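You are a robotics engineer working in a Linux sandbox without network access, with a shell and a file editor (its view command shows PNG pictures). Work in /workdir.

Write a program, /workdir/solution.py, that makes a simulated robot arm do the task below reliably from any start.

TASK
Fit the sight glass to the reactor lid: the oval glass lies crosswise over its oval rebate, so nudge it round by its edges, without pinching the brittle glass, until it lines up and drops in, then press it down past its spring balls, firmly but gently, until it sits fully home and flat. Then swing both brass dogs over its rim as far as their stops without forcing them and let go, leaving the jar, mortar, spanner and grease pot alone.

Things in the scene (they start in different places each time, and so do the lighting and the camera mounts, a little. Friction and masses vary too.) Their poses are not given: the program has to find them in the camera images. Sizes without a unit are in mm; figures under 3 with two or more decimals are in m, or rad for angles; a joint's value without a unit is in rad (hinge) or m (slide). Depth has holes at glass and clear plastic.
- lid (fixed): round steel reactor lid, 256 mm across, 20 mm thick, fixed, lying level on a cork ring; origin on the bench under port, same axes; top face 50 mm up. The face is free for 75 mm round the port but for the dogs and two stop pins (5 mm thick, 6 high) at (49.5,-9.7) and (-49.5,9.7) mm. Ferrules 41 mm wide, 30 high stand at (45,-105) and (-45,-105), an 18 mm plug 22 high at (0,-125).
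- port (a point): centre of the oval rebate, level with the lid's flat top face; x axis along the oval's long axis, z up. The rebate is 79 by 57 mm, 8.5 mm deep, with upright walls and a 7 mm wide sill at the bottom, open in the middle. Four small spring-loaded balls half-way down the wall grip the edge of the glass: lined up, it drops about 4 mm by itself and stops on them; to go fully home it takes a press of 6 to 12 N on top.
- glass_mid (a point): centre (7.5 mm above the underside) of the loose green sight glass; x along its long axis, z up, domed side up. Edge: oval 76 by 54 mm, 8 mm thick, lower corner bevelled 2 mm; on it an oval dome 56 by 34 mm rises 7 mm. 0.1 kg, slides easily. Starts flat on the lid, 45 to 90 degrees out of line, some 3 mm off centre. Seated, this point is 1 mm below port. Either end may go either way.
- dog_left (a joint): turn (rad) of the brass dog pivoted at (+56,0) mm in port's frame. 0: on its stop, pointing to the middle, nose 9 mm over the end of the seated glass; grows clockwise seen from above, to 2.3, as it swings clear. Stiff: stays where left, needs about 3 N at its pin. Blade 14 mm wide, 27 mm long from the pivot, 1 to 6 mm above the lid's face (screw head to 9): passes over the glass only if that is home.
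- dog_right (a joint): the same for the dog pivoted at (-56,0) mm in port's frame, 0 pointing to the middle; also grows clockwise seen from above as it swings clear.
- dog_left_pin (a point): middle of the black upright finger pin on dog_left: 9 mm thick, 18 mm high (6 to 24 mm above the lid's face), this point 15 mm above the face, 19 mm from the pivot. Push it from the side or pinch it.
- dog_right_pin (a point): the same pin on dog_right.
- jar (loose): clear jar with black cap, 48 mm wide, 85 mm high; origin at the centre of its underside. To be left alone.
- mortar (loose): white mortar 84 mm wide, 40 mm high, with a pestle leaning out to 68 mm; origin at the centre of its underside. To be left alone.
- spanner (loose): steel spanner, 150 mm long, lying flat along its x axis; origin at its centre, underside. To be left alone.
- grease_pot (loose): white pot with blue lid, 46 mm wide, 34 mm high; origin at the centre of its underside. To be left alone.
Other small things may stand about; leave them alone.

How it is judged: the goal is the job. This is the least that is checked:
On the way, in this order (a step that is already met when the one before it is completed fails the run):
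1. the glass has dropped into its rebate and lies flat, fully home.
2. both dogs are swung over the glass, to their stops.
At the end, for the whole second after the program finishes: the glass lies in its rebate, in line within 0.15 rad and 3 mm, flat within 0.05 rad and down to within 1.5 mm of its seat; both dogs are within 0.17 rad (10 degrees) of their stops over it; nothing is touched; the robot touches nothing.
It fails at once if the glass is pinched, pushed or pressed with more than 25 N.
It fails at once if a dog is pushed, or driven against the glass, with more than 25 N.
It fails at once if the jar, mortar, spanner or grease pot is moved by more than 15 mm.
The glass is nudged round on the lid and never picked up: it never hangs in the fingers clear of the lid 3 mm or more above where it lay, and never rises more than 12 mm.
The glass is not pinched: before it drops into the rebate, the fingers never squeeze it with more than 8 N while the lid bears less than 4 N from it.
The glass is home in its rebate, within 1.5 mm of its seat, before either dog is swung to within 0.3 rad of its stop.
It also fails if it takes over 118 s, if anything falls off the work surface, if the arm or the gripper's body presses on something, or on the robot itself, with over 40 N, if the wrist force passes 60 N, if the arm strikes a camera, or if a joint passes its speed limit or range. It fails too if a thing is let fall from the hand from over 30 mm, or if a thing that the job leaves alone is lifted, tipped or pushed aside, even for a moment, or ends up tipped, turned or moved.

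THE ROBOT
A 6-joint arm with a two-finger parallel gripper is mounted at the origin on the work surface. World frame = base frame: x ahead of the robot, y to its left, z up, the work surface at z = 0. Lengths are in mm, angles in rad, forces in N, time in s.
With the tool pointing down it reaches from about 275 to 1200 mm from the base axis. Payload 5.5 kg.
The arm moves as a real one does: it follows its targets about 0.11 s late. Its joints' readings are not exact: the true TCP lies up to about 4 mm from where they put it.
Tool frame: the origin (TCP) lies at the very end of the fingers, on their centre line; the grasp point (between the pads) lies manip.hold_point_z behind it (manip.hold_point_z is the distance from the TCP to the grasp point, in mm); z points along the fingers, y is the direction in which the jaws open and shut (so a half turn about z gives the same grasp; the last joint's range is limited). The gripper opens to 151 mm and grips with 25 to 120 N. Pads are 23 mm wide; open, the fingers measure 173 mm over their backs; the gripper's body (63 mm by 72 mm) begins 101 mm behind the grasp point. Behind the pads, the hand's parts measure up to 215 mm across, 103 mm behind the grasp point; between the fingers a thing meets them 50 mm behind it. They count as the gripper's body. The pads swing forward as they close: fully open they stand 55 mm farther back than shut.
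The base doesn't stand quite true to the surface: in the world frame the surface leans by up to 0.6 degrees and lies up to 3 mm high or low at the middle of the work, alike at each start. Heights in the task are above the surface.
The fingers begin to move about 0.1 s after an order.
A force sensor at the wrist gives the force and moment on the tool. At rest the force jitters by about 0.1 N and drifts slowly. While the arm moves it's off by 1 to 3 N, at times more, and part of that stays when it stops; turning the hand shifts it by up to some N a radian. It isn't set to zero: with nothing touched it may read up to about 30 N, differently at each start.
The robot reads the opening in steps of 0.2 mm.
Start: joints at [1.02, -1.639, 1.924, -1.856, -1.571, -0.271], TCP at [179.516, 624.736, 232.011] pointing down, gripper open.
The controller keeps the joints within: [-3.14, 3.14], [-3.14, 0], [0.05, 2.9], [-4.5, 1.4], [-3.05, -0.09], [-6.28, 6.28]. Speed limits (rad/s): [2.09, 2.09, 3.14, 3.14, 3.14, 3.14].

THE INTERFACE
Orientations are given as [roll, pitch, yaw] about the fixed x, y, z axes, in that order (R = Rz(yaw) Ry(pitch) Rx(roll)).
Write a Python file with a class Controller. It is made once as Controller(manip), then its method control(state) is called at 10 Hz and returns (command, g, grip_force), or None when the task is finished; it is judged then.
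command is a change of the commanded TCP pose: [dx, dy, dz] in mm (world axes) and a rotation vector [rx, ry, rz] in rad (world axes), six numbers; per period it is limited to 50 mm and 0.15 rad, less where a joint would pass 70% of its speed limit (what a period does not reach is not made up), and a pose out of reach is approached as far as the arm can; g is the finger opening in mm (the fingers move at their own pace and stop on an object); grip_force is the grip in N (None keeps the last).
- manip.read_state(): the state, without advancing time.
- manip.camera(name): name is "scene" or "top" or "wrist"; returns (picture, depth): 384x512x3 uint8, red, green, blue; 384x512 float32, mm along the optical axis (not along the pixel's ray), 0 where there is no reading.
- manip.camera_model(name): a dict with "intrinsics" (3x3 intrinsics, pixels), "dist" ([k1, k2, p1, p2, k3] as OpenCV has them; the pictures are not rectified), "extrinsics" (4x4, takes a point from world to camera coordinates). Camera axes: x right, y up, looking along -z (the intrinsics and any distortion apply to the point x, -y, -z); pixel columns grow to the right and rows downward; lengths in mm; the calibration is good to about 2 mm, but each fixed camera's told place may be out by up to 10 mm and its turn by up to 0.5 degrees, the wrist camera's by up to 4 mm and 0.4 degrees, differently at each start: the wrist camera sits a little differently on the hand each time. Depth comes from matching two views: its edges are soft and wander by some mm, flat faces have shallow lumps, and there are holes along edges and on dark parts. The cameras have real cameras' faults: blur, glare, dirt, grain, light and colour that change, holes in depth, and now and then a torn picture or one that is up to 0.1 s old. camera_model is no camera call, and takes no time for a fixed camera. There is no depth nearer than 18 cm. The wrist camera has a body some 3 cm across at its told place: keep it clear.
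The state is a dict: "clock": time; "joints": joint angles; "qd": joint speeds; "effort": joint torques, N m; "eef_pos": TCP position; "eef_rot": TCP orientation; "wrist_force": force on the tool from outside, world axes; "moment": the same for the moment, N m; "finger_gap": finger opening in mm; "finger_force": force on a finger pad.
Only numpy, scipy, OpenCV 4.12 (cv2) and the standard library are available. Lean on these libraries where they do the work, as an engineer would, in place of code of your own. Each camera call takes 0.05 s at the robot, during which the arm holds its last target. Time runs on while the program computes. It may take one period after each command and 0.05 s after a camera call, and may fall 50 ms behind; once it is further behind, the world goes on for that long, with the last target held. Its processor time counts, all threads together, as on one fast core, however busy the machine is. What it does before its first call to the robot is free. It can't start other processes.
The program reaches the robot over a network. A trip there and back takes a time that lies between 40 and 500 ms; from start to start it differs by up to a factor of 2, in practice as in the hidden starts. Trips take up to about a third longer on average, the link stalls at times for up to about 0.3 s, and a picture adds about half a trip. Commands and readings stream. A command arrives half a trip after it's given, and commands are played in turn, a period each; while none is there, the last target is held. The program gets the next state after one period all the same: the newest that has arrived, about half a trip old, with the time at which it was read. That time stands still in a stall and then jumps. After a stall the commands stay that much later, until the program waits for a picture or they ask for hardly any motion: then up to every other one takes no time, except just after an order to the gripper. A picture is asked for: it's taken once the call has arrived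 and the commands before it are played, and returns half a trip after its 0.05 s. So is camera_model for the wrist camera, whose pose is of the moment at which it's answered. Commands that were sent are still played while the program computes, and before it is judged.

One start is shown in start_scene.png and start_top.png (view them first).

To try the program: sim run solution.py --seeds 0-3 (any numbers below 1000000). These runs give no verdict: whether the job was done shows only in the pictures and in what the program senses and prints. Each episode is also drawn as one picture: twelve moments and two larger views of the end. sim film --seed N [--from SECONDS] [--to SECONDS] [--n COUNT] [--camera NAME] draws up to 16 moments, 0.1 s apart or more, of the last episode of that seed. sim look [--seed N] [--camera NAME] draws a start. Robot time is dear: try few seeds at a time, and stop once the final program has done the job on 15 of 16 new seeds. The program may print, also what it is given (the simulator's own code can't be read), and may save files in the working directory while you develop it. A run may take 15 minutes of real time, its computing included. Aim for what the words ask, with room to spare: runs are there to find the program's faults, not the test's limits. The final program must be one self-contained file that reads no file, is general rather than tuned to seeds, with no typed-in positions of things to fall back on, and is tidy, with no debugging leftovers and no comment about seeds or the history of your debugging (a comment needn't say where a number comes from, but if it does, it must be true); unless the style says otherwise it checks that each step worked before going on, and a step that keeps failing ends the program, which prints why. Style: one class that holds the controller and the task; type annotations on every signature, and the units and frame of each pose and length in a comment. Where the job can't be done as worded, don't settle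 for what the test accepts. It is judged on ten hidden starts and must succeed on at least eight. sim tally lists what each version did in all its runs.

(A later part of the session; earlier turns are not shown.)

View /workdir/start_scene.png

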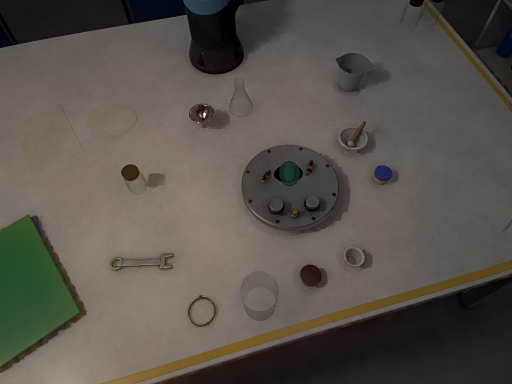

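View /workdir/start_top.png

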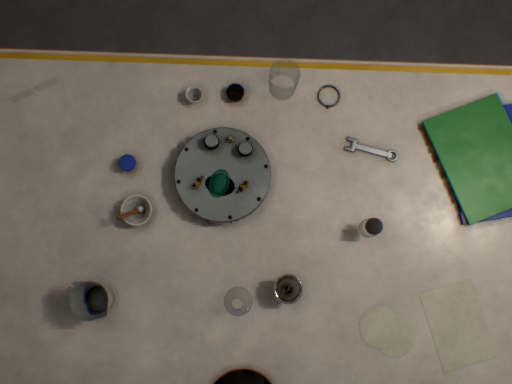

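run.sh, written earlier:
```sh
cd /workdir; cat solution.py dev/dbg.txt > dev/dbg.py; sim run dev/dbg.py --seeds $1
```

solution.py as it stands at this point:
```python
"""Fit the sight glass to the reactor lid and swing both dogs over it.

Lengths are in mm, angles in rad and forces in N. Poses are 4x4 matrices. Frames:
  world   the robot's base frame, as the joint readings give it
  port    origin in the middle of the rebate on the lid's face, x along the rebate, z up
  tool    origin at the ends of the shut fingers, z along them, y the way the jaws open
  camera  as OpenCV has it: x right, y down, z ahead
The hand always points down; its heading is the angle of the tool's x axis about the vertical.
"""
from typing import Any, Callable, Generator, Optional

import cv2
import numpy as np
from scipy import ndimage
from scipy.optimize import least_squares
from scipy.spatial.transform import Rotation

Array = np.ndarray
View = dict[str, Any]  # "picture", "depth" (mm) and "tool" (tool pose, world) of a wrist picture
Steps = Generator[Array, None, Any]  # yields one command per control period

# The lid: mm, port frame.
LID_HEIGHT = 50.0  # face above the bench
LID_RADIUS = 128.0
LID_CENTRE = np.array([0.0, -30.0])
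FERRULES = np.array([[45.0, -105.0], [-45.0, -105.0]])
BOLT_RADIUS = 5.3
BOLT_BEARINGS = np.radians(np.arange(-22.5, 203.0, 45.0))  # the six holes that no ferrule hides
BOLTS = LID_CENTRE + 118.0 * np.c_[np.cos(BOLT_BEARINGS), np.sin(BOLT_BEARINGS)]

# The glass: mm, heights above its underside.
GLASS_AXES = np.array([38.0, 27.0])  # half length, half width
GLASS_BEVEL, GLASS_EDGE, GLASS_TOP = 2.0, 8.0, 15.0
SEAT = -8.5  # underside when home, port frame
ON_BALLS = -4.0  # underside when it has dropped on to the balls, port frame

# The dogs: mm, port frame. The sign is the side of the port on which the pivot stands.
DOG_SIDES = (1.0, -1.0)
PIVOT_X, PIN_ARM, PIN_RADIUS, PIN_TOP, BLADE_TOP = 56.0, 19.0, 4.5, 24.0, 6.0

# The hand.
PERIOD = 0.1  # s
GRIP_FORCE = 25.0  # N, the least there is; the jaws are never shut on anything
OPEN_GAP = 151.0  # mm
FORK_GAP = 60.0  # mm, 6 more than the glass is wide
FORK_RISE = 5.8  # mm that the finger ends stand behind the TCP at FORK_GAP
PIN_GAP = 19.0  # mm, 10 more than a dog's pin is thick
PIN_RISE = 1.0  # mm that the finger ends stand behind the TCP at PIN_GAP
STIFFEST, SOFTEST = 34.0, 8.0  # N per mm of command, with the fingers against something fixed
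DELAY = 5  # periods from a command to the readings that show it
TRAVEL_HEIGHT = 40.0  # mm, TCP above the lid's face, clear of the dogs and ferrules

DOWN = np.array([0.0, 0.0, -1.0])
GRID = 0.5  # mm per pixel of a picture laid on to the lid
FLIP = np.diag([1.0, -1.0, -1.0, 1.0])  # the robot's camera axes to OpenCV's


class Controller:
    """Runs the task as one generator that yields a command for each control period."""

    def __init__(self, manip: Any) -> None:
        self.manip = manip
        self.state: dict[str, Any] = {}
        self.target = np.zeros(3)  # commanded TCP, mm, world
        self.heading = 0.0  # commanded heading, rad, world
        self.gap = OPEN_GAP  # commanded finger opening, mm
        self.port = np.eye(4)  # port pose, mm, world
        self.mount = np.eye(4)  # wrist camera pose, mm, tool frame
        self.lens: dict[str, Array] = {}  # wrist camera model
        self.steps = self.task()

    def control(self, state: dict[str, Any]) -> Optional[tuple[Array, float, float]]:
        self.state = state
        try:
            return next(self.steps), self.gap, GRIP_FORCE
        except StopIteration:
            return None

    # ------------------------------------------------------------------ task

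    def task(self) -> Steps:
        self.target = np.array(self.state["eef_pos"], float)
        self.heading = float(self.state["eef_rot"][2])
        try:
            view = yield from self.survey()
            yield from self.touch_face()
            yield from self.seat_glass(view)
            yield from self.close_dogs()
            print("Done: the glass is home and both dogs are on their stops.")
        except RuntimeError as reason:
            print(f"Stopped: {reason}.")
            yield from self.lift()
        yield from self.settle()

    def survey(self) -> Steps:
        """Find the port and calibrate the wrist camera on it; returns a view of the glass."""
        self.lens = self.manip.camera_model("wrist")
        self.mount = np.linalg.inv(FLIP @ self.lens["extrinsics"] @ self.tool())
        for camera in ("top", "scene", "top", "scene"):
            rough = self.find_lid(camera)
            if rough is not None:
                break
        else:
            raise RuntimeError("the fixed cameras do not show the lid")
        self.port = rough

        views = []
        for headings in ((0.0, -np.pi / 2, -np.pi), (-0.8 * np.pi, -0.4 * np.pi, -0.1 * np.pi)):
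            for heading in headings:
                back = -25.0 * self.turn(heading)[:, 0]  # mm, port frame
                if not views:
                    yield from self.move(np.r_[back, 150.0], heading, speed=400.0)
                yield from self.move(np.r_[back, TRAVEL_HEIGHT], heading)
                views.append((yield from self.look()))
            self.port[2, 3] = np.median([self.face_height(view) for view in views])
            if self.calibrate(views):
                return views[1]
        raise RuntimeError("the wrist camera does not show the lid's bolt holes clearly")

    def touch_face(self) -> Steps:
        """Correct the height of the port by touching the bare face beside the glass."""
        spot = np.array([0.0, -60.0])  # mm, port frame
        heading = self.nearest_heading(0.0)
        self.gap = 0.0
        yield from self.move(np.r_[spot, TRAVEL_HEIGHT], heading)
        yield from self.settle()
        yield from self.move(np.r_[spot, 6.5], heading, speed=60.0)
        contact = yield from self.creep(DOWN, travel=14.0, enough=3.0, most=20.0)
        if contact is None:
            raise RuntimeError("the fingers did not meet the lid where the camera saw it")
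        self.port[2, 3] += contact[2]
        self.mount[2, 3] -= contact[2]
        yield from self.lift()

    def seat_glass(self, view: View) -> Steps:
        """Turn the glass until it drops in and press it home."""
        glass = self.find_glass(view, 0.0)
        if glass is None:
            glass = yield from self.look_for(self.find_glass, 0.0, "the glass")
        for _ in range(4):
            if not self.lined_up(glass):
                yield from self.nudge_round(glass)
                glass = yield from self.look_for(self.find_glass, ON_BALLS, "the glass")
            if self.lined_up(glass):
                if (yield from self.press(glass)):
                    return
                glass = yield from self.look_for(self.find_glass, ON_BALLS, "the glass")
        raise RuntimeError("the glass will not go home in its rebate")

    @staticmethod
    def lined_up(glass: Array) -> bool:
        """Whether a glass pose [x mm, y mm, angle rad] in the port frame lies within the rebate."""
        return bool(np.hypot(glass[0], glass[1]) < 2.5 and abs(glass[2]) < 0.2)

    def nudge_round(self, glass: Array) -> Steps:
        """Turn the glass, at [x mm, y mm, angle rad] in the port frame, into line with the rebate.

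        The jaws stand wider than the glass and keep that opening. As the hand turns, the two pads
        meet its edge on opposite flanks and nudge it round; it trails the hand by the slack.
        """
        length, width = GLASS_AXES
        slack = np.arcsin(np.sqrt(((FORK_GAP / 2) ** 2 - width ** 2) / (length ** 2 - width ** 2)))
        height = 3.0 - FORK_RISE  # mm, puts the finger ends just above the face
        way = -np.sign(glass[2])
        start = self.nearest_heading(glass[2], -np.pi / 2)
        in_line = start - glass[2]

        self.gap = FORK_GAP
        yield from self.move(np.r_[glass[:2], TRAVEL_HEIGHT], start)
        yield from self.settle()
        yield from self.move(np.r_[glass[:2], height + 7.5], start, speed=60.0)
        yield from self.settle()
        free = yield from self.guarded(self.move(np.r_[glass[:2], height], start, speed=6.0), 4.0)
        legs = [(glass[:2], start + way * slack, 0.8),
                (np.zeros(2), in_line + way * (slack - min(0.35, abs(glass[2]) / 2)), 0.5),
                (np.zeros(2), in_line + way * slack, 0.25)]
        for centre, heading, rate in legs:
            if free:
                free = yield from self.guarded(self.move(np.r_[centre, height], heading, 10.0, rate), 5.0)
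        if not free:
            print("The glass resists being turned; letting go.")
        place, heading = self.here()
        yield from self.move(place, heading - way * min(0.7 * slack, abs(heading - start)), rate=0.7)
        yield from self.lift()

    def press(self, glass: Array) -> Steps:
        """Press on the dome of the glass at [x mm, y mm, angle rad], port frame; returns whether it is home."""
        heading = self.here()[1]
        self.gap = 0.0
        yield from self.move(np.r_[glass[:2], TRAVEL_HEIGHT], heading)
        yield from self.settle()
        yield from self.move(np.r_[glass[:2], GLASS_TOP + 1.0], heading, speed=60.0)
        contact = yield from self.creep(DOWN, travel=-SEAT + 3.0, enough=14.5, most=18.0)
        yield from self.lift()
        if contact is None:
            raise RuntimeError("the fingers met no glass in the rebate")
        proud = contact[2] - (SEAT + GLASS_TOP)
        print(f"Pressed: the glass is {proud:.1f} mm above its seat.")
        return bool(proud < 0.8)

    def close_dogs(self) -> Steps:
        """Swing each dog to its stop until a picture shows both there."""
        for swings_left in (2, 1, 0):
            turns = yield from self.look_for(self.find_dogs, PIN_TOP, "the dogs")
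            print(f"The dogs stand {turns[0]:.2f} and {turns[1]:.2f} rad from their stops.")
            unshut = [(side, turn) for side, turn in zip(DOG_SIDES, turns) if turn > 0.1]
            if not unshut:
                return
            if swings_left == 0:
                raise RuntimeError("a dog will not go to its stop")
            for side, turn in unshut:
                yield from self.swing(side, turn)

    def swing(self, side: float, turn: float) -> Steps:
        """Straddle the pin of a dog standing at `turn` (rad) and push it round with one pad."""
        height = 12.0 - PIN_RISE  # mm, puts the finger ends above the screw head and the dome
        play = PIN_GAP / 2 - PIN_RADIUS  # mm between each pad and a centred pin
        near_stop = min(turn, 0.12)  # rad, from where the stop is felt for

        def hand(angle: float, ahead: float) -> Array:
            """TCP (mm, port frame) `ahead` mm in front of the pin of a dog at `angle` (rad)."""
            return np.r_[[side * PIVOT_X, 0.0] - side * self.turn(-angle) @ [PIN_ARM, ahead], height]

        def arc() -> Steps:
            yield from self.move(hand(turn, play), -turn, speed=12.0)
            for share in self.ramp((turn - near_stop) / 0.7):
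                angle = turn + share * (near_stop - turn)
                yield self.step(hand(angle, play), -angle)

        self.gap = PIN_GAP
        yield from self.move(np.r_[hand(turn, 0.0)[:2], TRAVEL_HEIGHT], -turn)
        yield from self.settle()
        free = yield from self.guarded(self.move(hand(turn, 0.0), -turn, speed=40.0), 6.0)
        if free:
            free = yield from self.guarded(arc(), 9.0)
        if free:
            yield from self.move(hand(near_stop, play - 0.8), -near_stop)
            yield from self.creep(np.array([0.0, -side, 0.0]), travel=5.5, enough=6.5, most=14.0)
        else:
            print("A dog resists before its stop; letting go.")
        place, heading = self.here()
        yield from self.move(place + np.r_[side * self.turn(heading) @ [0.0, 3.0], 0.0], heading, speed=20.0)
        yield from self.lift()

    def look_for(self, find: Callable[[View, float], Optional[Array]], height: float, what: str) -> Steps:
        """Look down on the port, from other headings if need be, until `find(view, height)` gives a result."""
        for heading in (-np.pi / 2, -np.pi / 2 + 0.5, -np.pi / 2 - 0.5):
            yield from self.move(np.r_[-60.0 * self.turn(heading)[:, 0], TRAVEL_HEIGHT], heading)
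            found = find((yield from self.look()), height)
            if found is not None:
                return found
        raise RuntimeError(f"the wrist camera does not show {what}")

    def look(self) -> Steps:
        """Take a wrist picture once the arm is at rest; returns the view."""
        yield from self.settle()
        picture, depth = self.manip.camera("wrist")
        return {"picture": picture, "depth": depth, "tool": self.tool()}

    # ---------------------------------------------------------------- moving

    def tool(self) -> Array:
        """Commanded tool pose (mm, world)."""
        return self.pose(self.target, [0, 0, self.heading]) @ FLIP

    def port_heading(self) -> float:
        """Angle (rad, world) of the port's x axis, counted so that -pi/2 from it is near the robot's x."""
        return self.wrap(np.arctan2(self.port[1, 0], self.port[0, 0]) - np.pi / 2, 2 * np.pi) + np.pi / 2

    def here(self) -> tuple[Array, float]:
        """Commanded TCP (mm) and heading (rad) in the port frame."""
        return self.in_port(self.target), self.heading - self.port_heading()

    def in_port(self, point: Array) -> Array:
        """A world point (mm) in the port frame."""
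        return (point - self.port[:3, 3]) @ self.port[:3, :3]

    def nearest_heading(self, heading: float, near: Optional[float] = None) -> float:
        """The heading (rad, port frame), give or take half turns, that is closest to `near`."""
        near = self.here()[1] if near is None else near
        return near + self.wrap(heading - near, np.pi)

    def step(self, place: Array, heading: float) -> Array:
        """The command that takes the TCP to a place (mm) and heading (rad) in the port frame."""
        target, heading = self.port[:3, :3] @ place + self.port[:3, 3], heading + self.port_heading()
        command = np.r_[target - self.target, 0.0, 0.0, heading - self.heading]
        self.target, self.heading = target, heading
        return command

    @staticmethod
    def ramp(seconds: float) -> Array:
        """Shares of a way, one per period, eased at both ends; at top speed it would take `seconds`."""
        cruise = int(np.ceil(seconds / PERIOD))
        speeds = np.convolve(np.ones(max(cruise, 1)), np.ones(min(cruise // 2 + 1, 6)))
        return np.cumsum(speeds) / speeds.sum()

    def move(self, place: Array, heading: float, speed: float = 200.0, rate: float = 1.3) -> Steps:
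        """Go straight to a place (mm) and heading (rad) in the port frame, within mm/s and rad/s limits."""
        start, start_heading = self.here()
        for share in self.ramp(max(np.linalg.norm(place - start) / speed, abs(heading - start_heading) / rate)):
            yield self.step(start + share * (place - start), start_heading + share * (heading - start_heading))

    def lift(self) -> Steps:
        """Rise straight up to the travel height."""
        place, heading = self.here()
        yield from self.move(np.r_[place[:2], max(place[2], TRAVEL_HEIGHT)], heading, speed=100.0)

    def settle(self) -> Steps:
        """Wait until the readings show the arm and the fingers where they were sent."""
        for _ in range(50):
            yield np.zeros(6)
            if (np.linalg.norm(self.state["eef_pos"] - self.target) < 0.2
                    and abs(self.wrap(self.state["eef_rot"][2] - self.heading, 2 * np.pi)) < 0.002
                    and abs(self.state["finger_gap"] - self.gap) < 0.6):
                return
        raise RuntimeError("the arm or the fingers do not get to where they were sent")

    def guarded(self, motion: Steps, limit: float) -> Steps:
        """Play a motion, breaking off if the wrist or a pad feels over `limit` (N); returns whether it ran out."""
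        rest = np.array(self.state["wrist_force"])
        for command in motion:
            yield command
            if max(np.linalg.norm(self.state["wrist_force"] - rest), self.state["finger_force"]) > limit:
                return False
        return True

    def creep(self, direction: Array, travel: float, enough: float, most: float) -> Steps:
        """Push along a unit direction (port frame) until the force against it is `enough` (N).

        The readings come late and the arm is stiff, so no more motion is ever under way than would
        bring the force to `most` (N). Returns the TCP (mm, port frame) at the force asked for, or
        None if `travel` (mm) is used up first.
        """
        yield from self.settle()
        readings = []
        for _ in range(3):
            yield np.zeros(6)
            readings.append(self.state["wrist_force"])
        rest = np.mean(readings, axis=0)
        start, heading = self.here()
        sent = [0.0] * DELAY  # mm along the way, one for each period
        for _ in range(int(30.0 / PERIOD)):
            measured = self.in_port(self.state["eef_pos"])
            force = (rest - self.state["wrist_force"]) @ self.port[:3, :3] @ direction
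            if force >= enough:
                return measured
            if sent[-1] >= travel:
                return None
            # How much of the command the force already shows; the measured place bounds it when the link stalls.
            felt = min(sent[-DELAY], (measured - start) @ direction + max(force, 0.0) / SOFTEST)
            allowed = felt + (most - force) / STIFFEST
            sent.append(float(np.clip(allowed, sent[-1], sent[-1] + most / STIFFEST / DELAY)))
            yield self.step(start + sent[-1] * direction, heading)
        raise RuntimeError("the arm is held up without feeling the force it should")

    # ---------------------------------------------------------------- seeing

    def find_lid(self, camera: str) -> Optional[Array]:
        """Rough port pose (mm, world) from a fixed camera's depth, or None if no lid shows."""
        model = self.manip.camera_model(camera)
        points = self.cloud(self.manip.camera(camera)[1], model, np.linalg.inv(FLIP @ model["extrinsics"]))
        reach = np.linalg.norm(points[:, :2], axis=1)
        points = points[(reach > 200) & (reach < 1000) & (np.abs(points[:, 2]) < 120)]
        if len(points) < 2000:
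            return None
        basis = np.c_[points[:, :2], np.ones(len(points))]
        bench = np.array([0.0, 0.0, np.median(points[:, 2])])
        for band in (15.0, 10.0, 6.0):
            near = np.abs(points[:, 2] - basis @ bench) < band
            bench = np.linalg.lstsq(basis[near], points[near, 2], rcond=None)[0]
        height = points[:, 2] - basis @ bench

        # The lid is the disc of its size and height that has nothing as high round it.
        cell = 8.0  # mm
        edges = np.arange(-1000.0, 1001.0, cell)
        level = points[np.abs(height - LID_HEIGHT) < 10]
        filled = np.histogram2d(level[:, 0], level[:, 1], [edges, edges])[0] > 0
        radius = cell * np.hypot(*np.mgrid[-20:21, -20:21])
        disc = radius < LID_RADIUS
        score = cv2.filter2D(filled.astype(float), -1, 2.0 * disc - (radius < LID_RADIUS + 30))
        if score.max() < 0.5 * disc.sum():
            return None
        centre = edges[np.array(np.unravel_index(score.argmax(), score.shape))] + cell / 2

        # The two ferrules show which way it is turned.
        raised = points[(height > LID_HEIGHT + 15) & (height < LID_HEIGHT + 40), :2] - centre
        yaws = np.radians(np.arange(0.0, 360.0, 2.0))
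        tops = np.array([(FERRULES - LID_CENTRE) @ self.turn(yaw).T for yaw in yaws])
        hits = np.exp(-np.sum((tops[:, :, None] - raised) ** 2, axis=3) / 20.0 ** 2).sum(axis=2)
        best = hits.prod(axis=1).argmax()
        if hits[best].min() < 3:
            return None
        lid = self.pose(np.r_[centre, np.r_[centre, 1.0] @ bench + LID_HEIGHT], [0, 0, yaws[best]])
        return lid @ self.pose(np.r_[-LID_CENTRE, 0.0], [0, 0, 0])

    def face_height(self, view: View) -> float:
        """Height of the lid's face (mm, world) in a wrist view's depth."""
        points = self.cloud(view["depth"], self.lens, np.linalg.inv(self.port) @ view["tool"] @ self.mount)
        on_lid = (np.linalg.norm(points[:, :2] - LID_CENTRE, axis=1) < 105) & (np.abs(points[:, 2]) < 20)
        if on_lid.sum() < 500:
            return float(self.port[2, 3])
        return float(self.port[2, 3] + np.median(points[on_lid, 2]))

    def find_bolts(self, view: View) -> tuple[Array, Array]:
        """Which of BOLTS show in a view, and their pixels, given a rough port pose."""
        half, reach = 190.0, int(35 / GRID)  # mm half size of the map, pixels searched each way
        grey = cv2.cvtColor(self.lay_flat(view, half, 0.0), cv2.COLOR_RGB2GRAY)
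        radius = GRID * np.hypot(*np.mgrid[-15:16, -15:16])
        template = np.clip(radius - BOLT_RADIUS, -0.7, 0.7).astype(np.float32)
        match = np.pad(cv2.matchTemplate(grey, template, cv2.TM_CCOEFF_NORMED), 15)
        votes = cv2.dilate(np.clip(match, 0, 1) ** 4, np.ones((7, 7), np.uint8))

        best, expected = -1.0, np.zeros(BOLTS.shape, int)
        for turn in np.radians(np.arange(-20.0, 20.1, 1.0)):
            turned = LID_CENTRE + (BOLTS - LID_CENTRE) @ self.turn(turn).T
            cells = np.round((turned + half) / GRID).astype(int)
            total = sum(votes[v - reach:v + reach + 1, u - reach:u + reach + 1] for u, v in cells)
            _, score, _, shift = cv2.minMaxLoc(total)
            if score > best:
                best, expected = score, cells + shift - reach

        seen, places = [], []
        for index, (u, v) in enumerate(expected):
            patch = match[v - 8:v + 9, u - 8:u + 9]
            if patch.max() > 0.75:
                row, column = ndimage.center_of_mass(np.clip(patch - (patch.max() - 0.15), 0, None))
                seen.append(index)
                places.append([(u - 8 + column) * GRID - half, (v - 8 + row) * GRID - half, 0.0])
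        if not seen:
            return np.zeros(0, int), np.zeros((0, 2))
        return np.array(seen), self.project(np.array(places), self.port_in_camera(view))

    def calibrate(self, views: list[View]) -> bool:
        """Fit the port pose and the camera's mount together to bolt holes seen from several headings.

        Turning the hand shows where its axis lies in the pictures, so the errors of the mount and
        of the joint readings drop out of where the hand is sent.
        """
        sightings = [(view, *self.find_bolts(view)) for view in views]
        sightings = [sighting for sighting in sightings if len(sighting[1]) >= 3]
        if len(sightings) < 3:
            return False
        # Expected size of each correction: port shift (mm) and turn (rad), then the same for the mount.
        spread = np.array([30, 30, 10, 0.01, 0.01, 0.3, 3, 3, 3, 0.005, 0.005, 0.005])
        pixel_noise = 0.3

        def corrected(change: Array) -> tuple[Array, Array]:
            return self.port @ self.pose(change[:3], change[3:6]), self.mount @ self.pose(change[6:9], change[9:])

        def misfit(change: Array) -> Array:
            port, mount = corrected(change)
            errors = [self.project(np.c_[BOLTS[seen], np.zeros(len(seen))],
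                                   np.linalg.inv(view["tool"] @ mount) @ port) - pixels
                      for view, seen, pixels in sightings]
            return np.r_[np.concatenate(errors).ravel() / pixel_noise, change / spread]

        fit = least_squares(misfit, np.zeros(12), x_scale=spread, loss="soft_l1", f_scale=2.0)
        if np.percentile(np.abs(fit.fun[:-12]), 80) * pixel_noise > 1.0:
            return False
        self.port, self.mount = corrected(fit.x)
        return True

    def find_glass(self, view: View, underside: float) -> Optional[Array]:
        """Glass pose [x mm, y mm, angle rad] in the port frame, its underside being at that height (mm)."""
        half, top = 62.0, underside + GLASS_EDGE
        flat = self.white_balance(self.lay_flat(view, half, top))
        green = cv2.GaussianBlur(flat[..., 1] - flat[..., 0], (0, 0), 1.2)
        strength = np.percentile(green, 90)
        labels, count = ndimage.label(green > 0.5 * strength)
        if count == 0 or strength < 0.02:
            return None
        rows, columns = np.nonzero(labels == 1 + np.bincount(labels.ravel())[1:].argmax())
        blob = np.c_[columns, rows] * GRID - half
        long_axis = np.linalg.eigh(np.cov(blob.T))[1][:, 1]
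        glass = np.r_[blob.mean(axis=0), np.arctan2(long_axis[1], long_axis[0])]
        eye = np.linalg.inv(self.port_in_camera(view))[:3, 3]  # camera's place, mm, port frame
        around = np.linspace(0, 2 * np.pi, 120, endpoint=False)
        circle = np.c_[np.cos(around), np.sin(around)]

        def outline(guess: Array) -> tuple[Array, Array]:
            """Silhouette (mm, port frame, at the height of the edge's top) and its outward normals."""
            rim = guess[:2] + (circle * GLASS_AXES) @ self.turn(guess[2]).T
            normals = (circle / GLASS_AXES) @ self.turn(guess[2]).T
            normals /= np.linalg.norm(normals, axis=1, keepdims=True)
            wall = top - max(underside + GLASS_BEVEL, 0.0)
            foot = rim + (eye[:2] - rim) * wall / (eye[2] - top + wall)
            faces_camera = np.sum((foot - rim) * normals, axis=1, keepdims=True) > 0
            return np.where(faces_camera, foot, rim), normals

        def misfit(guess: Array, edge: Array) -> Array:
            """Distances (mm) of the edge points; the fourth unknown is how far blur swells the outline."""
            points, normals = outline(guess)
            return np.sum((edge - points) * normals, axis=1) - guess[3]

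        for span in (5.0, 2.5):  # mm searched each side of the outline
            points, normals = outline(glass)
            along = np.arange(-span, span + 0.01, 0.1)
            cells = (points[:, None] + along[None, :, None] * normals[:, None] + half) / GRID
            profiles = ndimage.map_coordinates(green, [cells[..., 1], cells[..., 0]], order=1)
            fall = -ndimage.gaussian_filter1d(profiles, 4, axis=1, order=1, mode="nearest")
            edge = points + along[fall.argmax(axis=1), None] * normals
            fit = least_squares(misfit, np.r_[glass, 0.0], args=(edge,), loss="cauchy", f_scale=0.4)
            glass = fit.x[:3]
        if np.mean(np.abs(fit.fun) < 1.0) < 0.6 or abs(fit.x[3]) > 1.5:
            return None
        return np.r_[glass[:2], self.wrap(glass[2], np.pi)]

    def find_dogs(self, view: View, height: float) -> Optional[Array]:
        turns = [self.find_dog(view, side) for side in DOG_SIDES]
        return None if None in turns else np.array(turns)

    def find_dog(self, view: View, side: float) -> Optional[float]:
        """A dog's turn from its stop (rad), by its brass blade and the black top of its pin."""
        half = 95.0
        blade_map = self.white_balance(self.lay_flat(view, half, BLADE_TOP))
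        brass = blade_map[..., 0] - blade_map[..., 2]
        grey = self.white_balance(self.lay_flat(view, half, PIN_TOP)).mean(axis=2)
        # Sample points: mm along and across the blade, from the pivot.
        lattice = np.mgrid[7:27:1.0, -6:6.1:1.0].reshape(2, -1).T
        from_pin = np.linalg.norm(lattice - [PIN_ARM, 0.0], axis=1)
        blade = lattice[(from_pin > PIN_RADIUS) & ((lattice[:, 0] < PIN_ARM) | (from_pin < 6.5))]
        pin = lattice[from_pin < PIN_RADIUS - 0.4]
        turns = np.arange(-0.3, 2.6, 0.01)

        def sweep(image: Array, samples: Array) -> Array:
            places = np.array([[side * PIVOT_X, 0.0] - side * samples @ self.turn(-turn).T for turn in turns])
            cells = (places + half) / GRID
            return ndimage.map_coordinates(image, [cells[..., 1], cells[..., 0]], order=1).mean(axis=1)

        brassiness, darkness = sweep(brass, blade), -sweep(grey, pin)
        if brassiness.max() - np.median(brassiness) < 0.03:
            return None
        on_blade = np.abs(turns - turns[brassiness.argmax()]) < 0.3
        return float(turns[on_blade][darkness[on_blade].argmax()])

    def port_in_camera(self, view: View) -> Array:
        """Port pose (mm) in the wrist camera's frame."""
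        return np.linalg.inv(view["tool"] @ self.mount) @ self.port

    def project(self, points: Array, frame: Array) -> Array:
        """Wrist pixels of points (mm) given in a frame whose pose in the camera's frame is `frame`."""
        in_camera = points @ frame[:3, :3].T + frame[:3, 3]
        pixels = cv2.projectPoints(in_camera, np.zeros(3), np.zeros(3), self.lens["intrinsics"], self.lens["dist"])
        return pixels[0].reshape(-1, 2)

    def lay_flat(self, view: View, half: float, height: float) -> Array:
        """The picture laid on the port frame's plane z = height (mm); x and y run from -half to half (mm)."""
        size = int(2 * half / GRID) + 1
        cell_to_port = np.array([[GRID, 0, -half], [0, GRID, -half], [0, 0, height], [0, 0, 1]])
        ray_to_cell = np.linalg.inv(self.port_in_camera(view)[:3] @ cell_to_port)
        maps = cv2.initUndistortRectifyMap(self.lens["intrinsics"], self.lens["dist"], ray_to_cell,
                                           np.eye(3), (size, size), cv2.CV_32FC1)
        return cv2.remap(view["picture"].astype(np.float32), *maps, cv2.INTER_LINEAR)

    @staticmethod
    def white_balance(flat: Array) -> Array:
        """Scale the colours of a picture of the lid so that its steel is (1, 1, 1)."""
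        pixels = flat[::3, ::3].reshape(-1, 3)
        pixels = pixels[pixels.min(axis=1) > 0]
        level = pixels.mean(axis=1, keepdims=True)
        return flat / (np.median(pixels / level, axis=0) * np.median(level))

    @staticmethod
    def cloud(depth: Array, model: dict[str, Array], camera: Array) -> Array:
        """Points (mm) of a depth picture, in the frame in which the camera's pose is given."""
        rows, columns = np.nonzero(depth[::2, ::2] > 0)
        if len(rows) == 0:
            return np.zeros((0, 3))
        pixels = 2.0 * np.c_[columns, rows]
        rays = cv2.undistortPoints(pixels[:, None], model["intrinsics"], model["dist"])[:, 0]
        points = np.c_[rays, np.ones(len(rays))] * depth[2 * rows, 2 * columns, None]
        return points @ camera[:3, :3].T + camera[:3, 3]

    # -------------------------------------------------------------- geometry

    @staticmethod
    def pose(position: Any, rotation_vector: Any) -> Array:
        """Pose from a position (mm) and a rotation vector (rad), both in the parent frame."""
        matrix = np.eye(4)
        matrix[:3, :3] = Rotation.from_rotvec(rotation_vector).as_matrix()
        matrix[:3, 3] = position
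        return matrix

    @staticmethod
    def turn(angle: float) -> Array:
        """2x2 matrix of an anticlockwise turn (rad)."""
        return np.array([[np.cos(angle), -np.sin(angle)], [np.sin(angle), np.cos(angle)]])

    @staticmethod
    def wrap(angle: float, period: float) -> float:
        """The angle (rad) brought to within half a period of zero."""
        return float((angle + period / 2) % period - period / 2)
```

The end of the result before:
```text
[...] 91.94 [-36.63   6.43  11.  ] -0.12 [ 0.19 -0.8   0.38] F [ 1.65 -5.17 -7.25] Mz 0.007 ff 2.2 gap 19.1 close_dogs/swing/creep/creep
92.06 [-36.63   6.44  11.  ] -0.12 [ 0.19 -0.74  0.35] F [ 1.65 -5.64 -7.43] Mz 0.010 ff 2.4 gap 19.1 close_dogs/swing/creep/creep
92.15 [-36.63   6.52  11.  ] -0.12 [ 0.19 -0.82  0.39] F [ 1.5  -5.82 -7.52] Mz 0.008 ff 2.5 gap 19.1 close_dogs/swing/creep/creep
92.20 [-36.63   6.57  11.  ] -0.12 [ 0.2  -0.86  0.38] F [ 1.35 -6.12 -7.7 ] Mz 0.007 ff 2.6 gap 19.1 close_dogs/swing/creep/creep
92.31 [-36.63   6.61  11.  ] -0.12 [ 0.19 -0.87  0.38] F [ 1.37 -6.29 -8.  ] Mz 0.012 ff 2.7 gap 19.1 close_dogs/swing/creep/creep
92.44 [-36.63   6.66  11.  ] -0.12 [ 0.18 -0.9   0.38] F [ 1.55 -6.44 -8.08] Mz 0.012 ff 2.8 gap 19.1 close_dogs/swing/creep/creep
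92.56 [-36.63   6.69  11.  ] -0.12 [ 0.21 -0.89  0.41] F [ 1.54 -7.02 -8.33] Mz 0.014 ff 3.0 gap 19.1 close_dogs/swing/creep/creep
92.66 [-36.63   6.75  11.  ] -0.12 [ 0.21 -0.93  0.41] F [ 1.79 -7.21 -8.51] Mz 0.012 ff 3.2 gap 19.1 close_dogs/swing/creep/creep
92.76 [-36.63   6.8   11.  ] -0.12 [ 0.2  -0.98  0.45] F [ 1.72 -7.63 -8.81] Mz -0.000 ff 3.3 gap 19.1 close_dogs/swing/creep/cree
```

```bash
cd /workdir; python3 - <<'E'
s=open('solution.py').read()
def rep(a,b):
    global s
    assert s.count(a)>=1,a
    s=s.replace(a,b)
rep("from typing import","from functools import partial\nfrom typing import")
rep("STIFFEST, SOFTEST = 34.0, 8.0  # N per mm of command, with the fingers against something fixed\n",
"""DOME_SINK = 1.0  # mm that the TCP reads below the top of the dome while pressing on it
STIFF_DOWN, STIFF_SIDEWAYS = 34.0, 14.0  # most N per mm of command, pushing on something fixed
""")
rep("""        start, heading = self.here()
        sent =""","""        start, heading = self.here()
        stiffness = STIFF_DOWN if direction[2] else STIFF_SIDEWAYS
        sent =""")
rep("""            # How much of the command the force already shows; the measured place bounds it when the link stalls.
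            felt = min(sent[-DELAY], (measured - start) @ direction + max(force, 0.0) / SOFTEST)
            allowed = felt + (most - force) / STIFFEST
            sent.append(float(np.clip(allowed, sent[-1], sent[-1] + most / STIFFEST / DELAY)))
""","""            # How much of the way the force reading already shows. When the link stalls, the measured
            # place bounds it, allowing for a contact as little as a quarter as stiff.
            felt = min(sent[-DELAY], (measured - start) @ direction + 4 * max(force, 0.0) / stiffness)
            allowed = felt + (most - force) / stiffness
            sent.append(float(np.clip(allowed, sent[-1], sent[-1] + most / stiffness / DELAY)))
""")
rep("travel=5.5, enough=6.5, most=14.0","travel=6.5, enough=7.5, most=13.0")
rep("hand(near_stop, play - 0.8)","hand(near_stop, play - 1.0)")
rep("proud = contact[2] - (SEAT + GLASS_TOP)","proud = contact[2] + DOME_SINK - (SEAT + GLASS_TOP)")
rep("np.r_[glass[:2], GLASS_TOP + 1.0]","np.r_[glass[:2], GLASS_TOP]")
rep('''        """Play a motion, breaking off if the wrist or a pad feels over `limit` (N); returns whether it ran out."""
''','''        """Play a motion, breaking off if the pads together feel over `limit` (N); returns whether it ran out."""
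''')
rep("""            if max(np.linalg.norm(self.state["wrist_force"] - rest), self.state["finger_force"]) > limit:
""","""            wrist = np.linalg.norm(self.state["wrist_force"] - rest) - WRIST_DRIFT
            if max(wrist, 2 * self.state["finger_force"]) > limit:
""")
rep("DELAY = 5","WRIST_DRIFT = 6.0  # N by which the wrist reading may shift in one free motion\nDELAY = 5")
rep("rate), 5.0)","rate), 6.0)")
rep('self.look_for(self.find_glass, 0.0, "the glass")','self.look_for(partial(self.find_glass, underside=0.0), "the glass")')
rep('self.look_for(self.find_glass, ON_BALLS, "the glass")','self.look_for(find_dropped, "the glass")')
rep("        for _ in range(4):\n            if not self.lined","        find_dropped = partial(self.find_glass, underside=ON_BALLS)\n        for _ in range(3):\n            if not self.lined")
rep('self.look_for(self.find_dogs, PIN_TOP, "the dogs")','self.look_for(self.find_dogs, "the dogs")')
rep("find: Callable[[View, float], Optional[Array]], height: float, what","find: Callable[[View], Optional[Array]], what")
rep("`find(view, height)`","`find(view)`")
rep("find((yield from self.look()), height)","find((yield from self.look()))")
rep("def find_dogs(self, view: View, height: float) -> Optional[Array]:\n",'def find_dogs(self, view: View) -> Optional[Array]:\n        """Both dogs\' turns from their stops (rad), or None if one does not show."""\n')
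open('solution.py','w').write(s)
d=open('dev/dbg.txt').read().replace("def find_glass(s,v,u):","def find_glass(s,v,underside):").replace("find_glass(v,u)","find_glass(v,underside)")
open('dev/dbg.txt','w').write(d)
E
cat > dev/sm.py <<'E'
import pickle,sys,numpy as np,itertools
for f in sys.argv[1:]:
    d=pickle.load(open(f,'rb')); out=[]
    for k,g in itertools.groupby(d['log'],key=lambda l:'/'.join([n for n in l[3].split('/') if n in('survey','touch_face','nudge_round','press','swing','guarded','creep')][:2])):
        g=list(g); F=np.array([l[0]['wrist_force'] for l in g]); ff=max(l[0]['finger_force'] for l in g)
        if '/' in k: out.append('%s %.1fs ff%.1f dF%.1f'%(k,len(g)/10,ff,np.linalg.norm(F-F[0],axis=1).max()))
    print(f,'\n   ',' | '.join(out))
E
bash dev/run.sh 3-6; python3 dev/sm.py $(ls -t data/r_* | head -4)
```

```text
seed 3: ran (79.71 s, 0.16 s of it while the program computed)
  peaks (forces smoothed over 0.04 s; joint_speed as a share of its limit): {'wrist_N': 16.32, 'joint_speed': 0.47}
  printed:
    data/r_222405477.pkl
    rough top (array([526.07, -46.09,  56.13]), np.float64(1.64))
    9.9917 cal True [520.31 -44.74  47.42] 1.63 [6, 6, 5]
    19.7167 creep [ -0.02 -60.07   0.32]
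    20.4167 glass [-2.35 -0.3   1.03]
    34.0917 glass [-0.41 -0.71  0.02]
    48.6333 creep [-0.72 -1.33  5.37]
    Pressed: the glass is -0.1 mm above its seat.
    The dogs stand 2.15 and 1.93 rad from their stops.
    62.0417 creep [36.43 -5.86 10.79]
    74.7333 creep [-36.49   5.77  11.29]
    The dogs stand 0.00 and -0.05 rad from their stops.
    Done: the glass is home and both dogs are on their stops.
seed 4: ran (79.98 s, 0.15 s of it while the program computed)
  peaks (forces smoothed over 0.04 s; joint_speed as a share of its limit): {'wrist_N': 16.05, 'joint_speed': 0.41}
  printed:
    data/r_222405477.pkl
    rough top (array([576.59,   8.2 ,  36.44]), np.float64(1.15))
    9.5083 cal True [580.98  -1.24  41.97] 1.24 [4, 6, 4]
    14.7583 creep [  0.01 -60.1    5.01]
    15.4583 glass [ 0.53 -0.45  1.06]
    29.2667 glass [-0.53 -0.39  0.02]
    43.7667 creep [-0.46 -1.01  5.38]
    Pressed: the glass is -0.1 mm above its seat.
    The dogs stand 2.23 and 1.80 rad from their stops.
    57.075 creep [36.45 -5.44 10.64]
    A dog resists before its stop; letting go.
    The dogs stand -0.02 and 1.80 rad from their stops.
    75.0667 creep [-36.42   6.4   11.54]
    The dogs stand -0.02 and 0.02 rad from their stops.
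    Done: the glass is home and both dogs are on their stops.
seed 5: ran (75.41 s, 0.15 s of it while the program computed)
  peaks (forces smoothed over 0.04 s; joint_speed as a share of its limit): {'wrist_N': 16.79, 'joint_speed': 0.4}
  printed:
    data/r_222405478.pkl
    rough top (array([574.66,  50.24,  49.12]), np.float64(1.36))
    9.725 cal True [571.35  46.14  43.13] 1.39 [4, 6, 5]
    16.2083 creep [ -0.01 -60.04   3.5 ]
    16.9167 glass [-2.59 -0.32  0.86]
    30.0333 glass [-0.61 -0.5   0.02]
    44.35 creep [-0.64 -1.11  5.52]
    Pressed: the glass is 0.0 mm above its seat.
    The dogs stand 1.91 and 2.23 rad from their stops.
    56.8333 creep [36.43 -5.43 10.63]
    70.4833 creep [-36.51   5.9   11.39]
    The dogs stand -0.03 and 0.00 rad from their stops.
    Done: the glass is home and both dogs are on their stops.
seed 6: ran (84.32 s, 0.14 s of it while the program computed)
  peaks (forces smoothed over 0.04 s; joint_speed as a share of its limit): {'wrist_N': 17.65, 'joint_speed': 0.47}
  printed:
    data/r_222405490.pkl
    rough top (array([550.29, -23.82,  51.65]), np.float64(1.43))
    10.4833 cal True [552.42 -27.93  48.29] 1.47 [6, 6, 5]
    21.8083 creep [  0.01 -60.01  -0.93]
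    22.5083 glass [2.94 1.02 1.3 ]
    37.1917 glass [-0.53 -0.29  0.01]
    52.4083 creep [-0.68 -0.89  5.32]
    Pressed: the glass is -0.2 mm above its seat.
    The dogs stand 2.18 and 1.92 rad from their stops.
    65.8 creep [36.48 -5.48 10.63]
    79.1167 creep [-36.52   6.26  11.37]
    The dogs stand -0.02 and 0.02 rad from their stops.
    Done: the glass is home and both dogs are on their stops.
seed 3 drawn, picture: /workdir/pics/film_13_3.png
seed 4 drawn, picture: /workdir/pics/film_13_4.png
seed 5 drawn, picture: /workdir/pics/film_13_5.png
seed 6 drawn, picture: /workdir/pics/film_13_6.png
4 run
data/r_222405490.pkl 
    touch_face/creep 8.3s ff2.3 dF5.3 | nudge_round/guarded 7.1s ff0.3 dF3.4 | press/creep 12.8s ff7.7 dF16.4 | swing/guarded 5.4s ff1.5 dF7.0 | swing/creep 4.4s ff3.9 dF8.2 | swing/guarded 5.0s ff2.1 dF6.7 | swing/creep 5.0s ff3.9 dF5.5
data/r_222405477.pkl 
    touch_face/creep 2.5s ff2.6 dF5.7 | nudge_round/guarded 6.7s ff0.3 dF2.4 | press/creep 12.3s ff7.3 dF15.8 | swing/guarded 5.5s ff1.6 dF5.3 | swing/creep 4.2s ff3.6 dF7.1 | swing/guarded 1.1s ff3.9 dF7.5 | swing/guarded 4.9s ff2.7 dF7.5 | swing/creep 5.2s ff3.9 dF6.2
data/r_222405478.pkl 
    touch_face/creep 3.7s ff1.8 dF4.4 | nudge_round/guarded 6.3s ff0.3 dF2.1 | press/creep 12.1s ff7.3 dF16.0 | swing/guarded 5.0s ff1.6 dF5.3 | swing/creep 4.2s ff3.6 dF8.3 | swing/guarded 5.5s ff2.2 dF6.0 | swing/creep 4.6s ff3.6 dF5.3
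data/r_222230719.pkl 
    touch_face/creep 5.0s ff2.1 dF4.8 | creep/creep 6.9s ff3.9 dF7.6 | nudge_round/guarded 6.3s ff0.3 dF1.9 | press/creep 13.6s ff7.4 dF15.5 | swing/guarded 5.2s ff1.5 dF4.8 | swing/creep 7.5s ff3.1 dF7.9 | swing/guarded 5.3s ff2.3 dF8.4 | swing/creep 10.5s ff3.3 dF5.8
```

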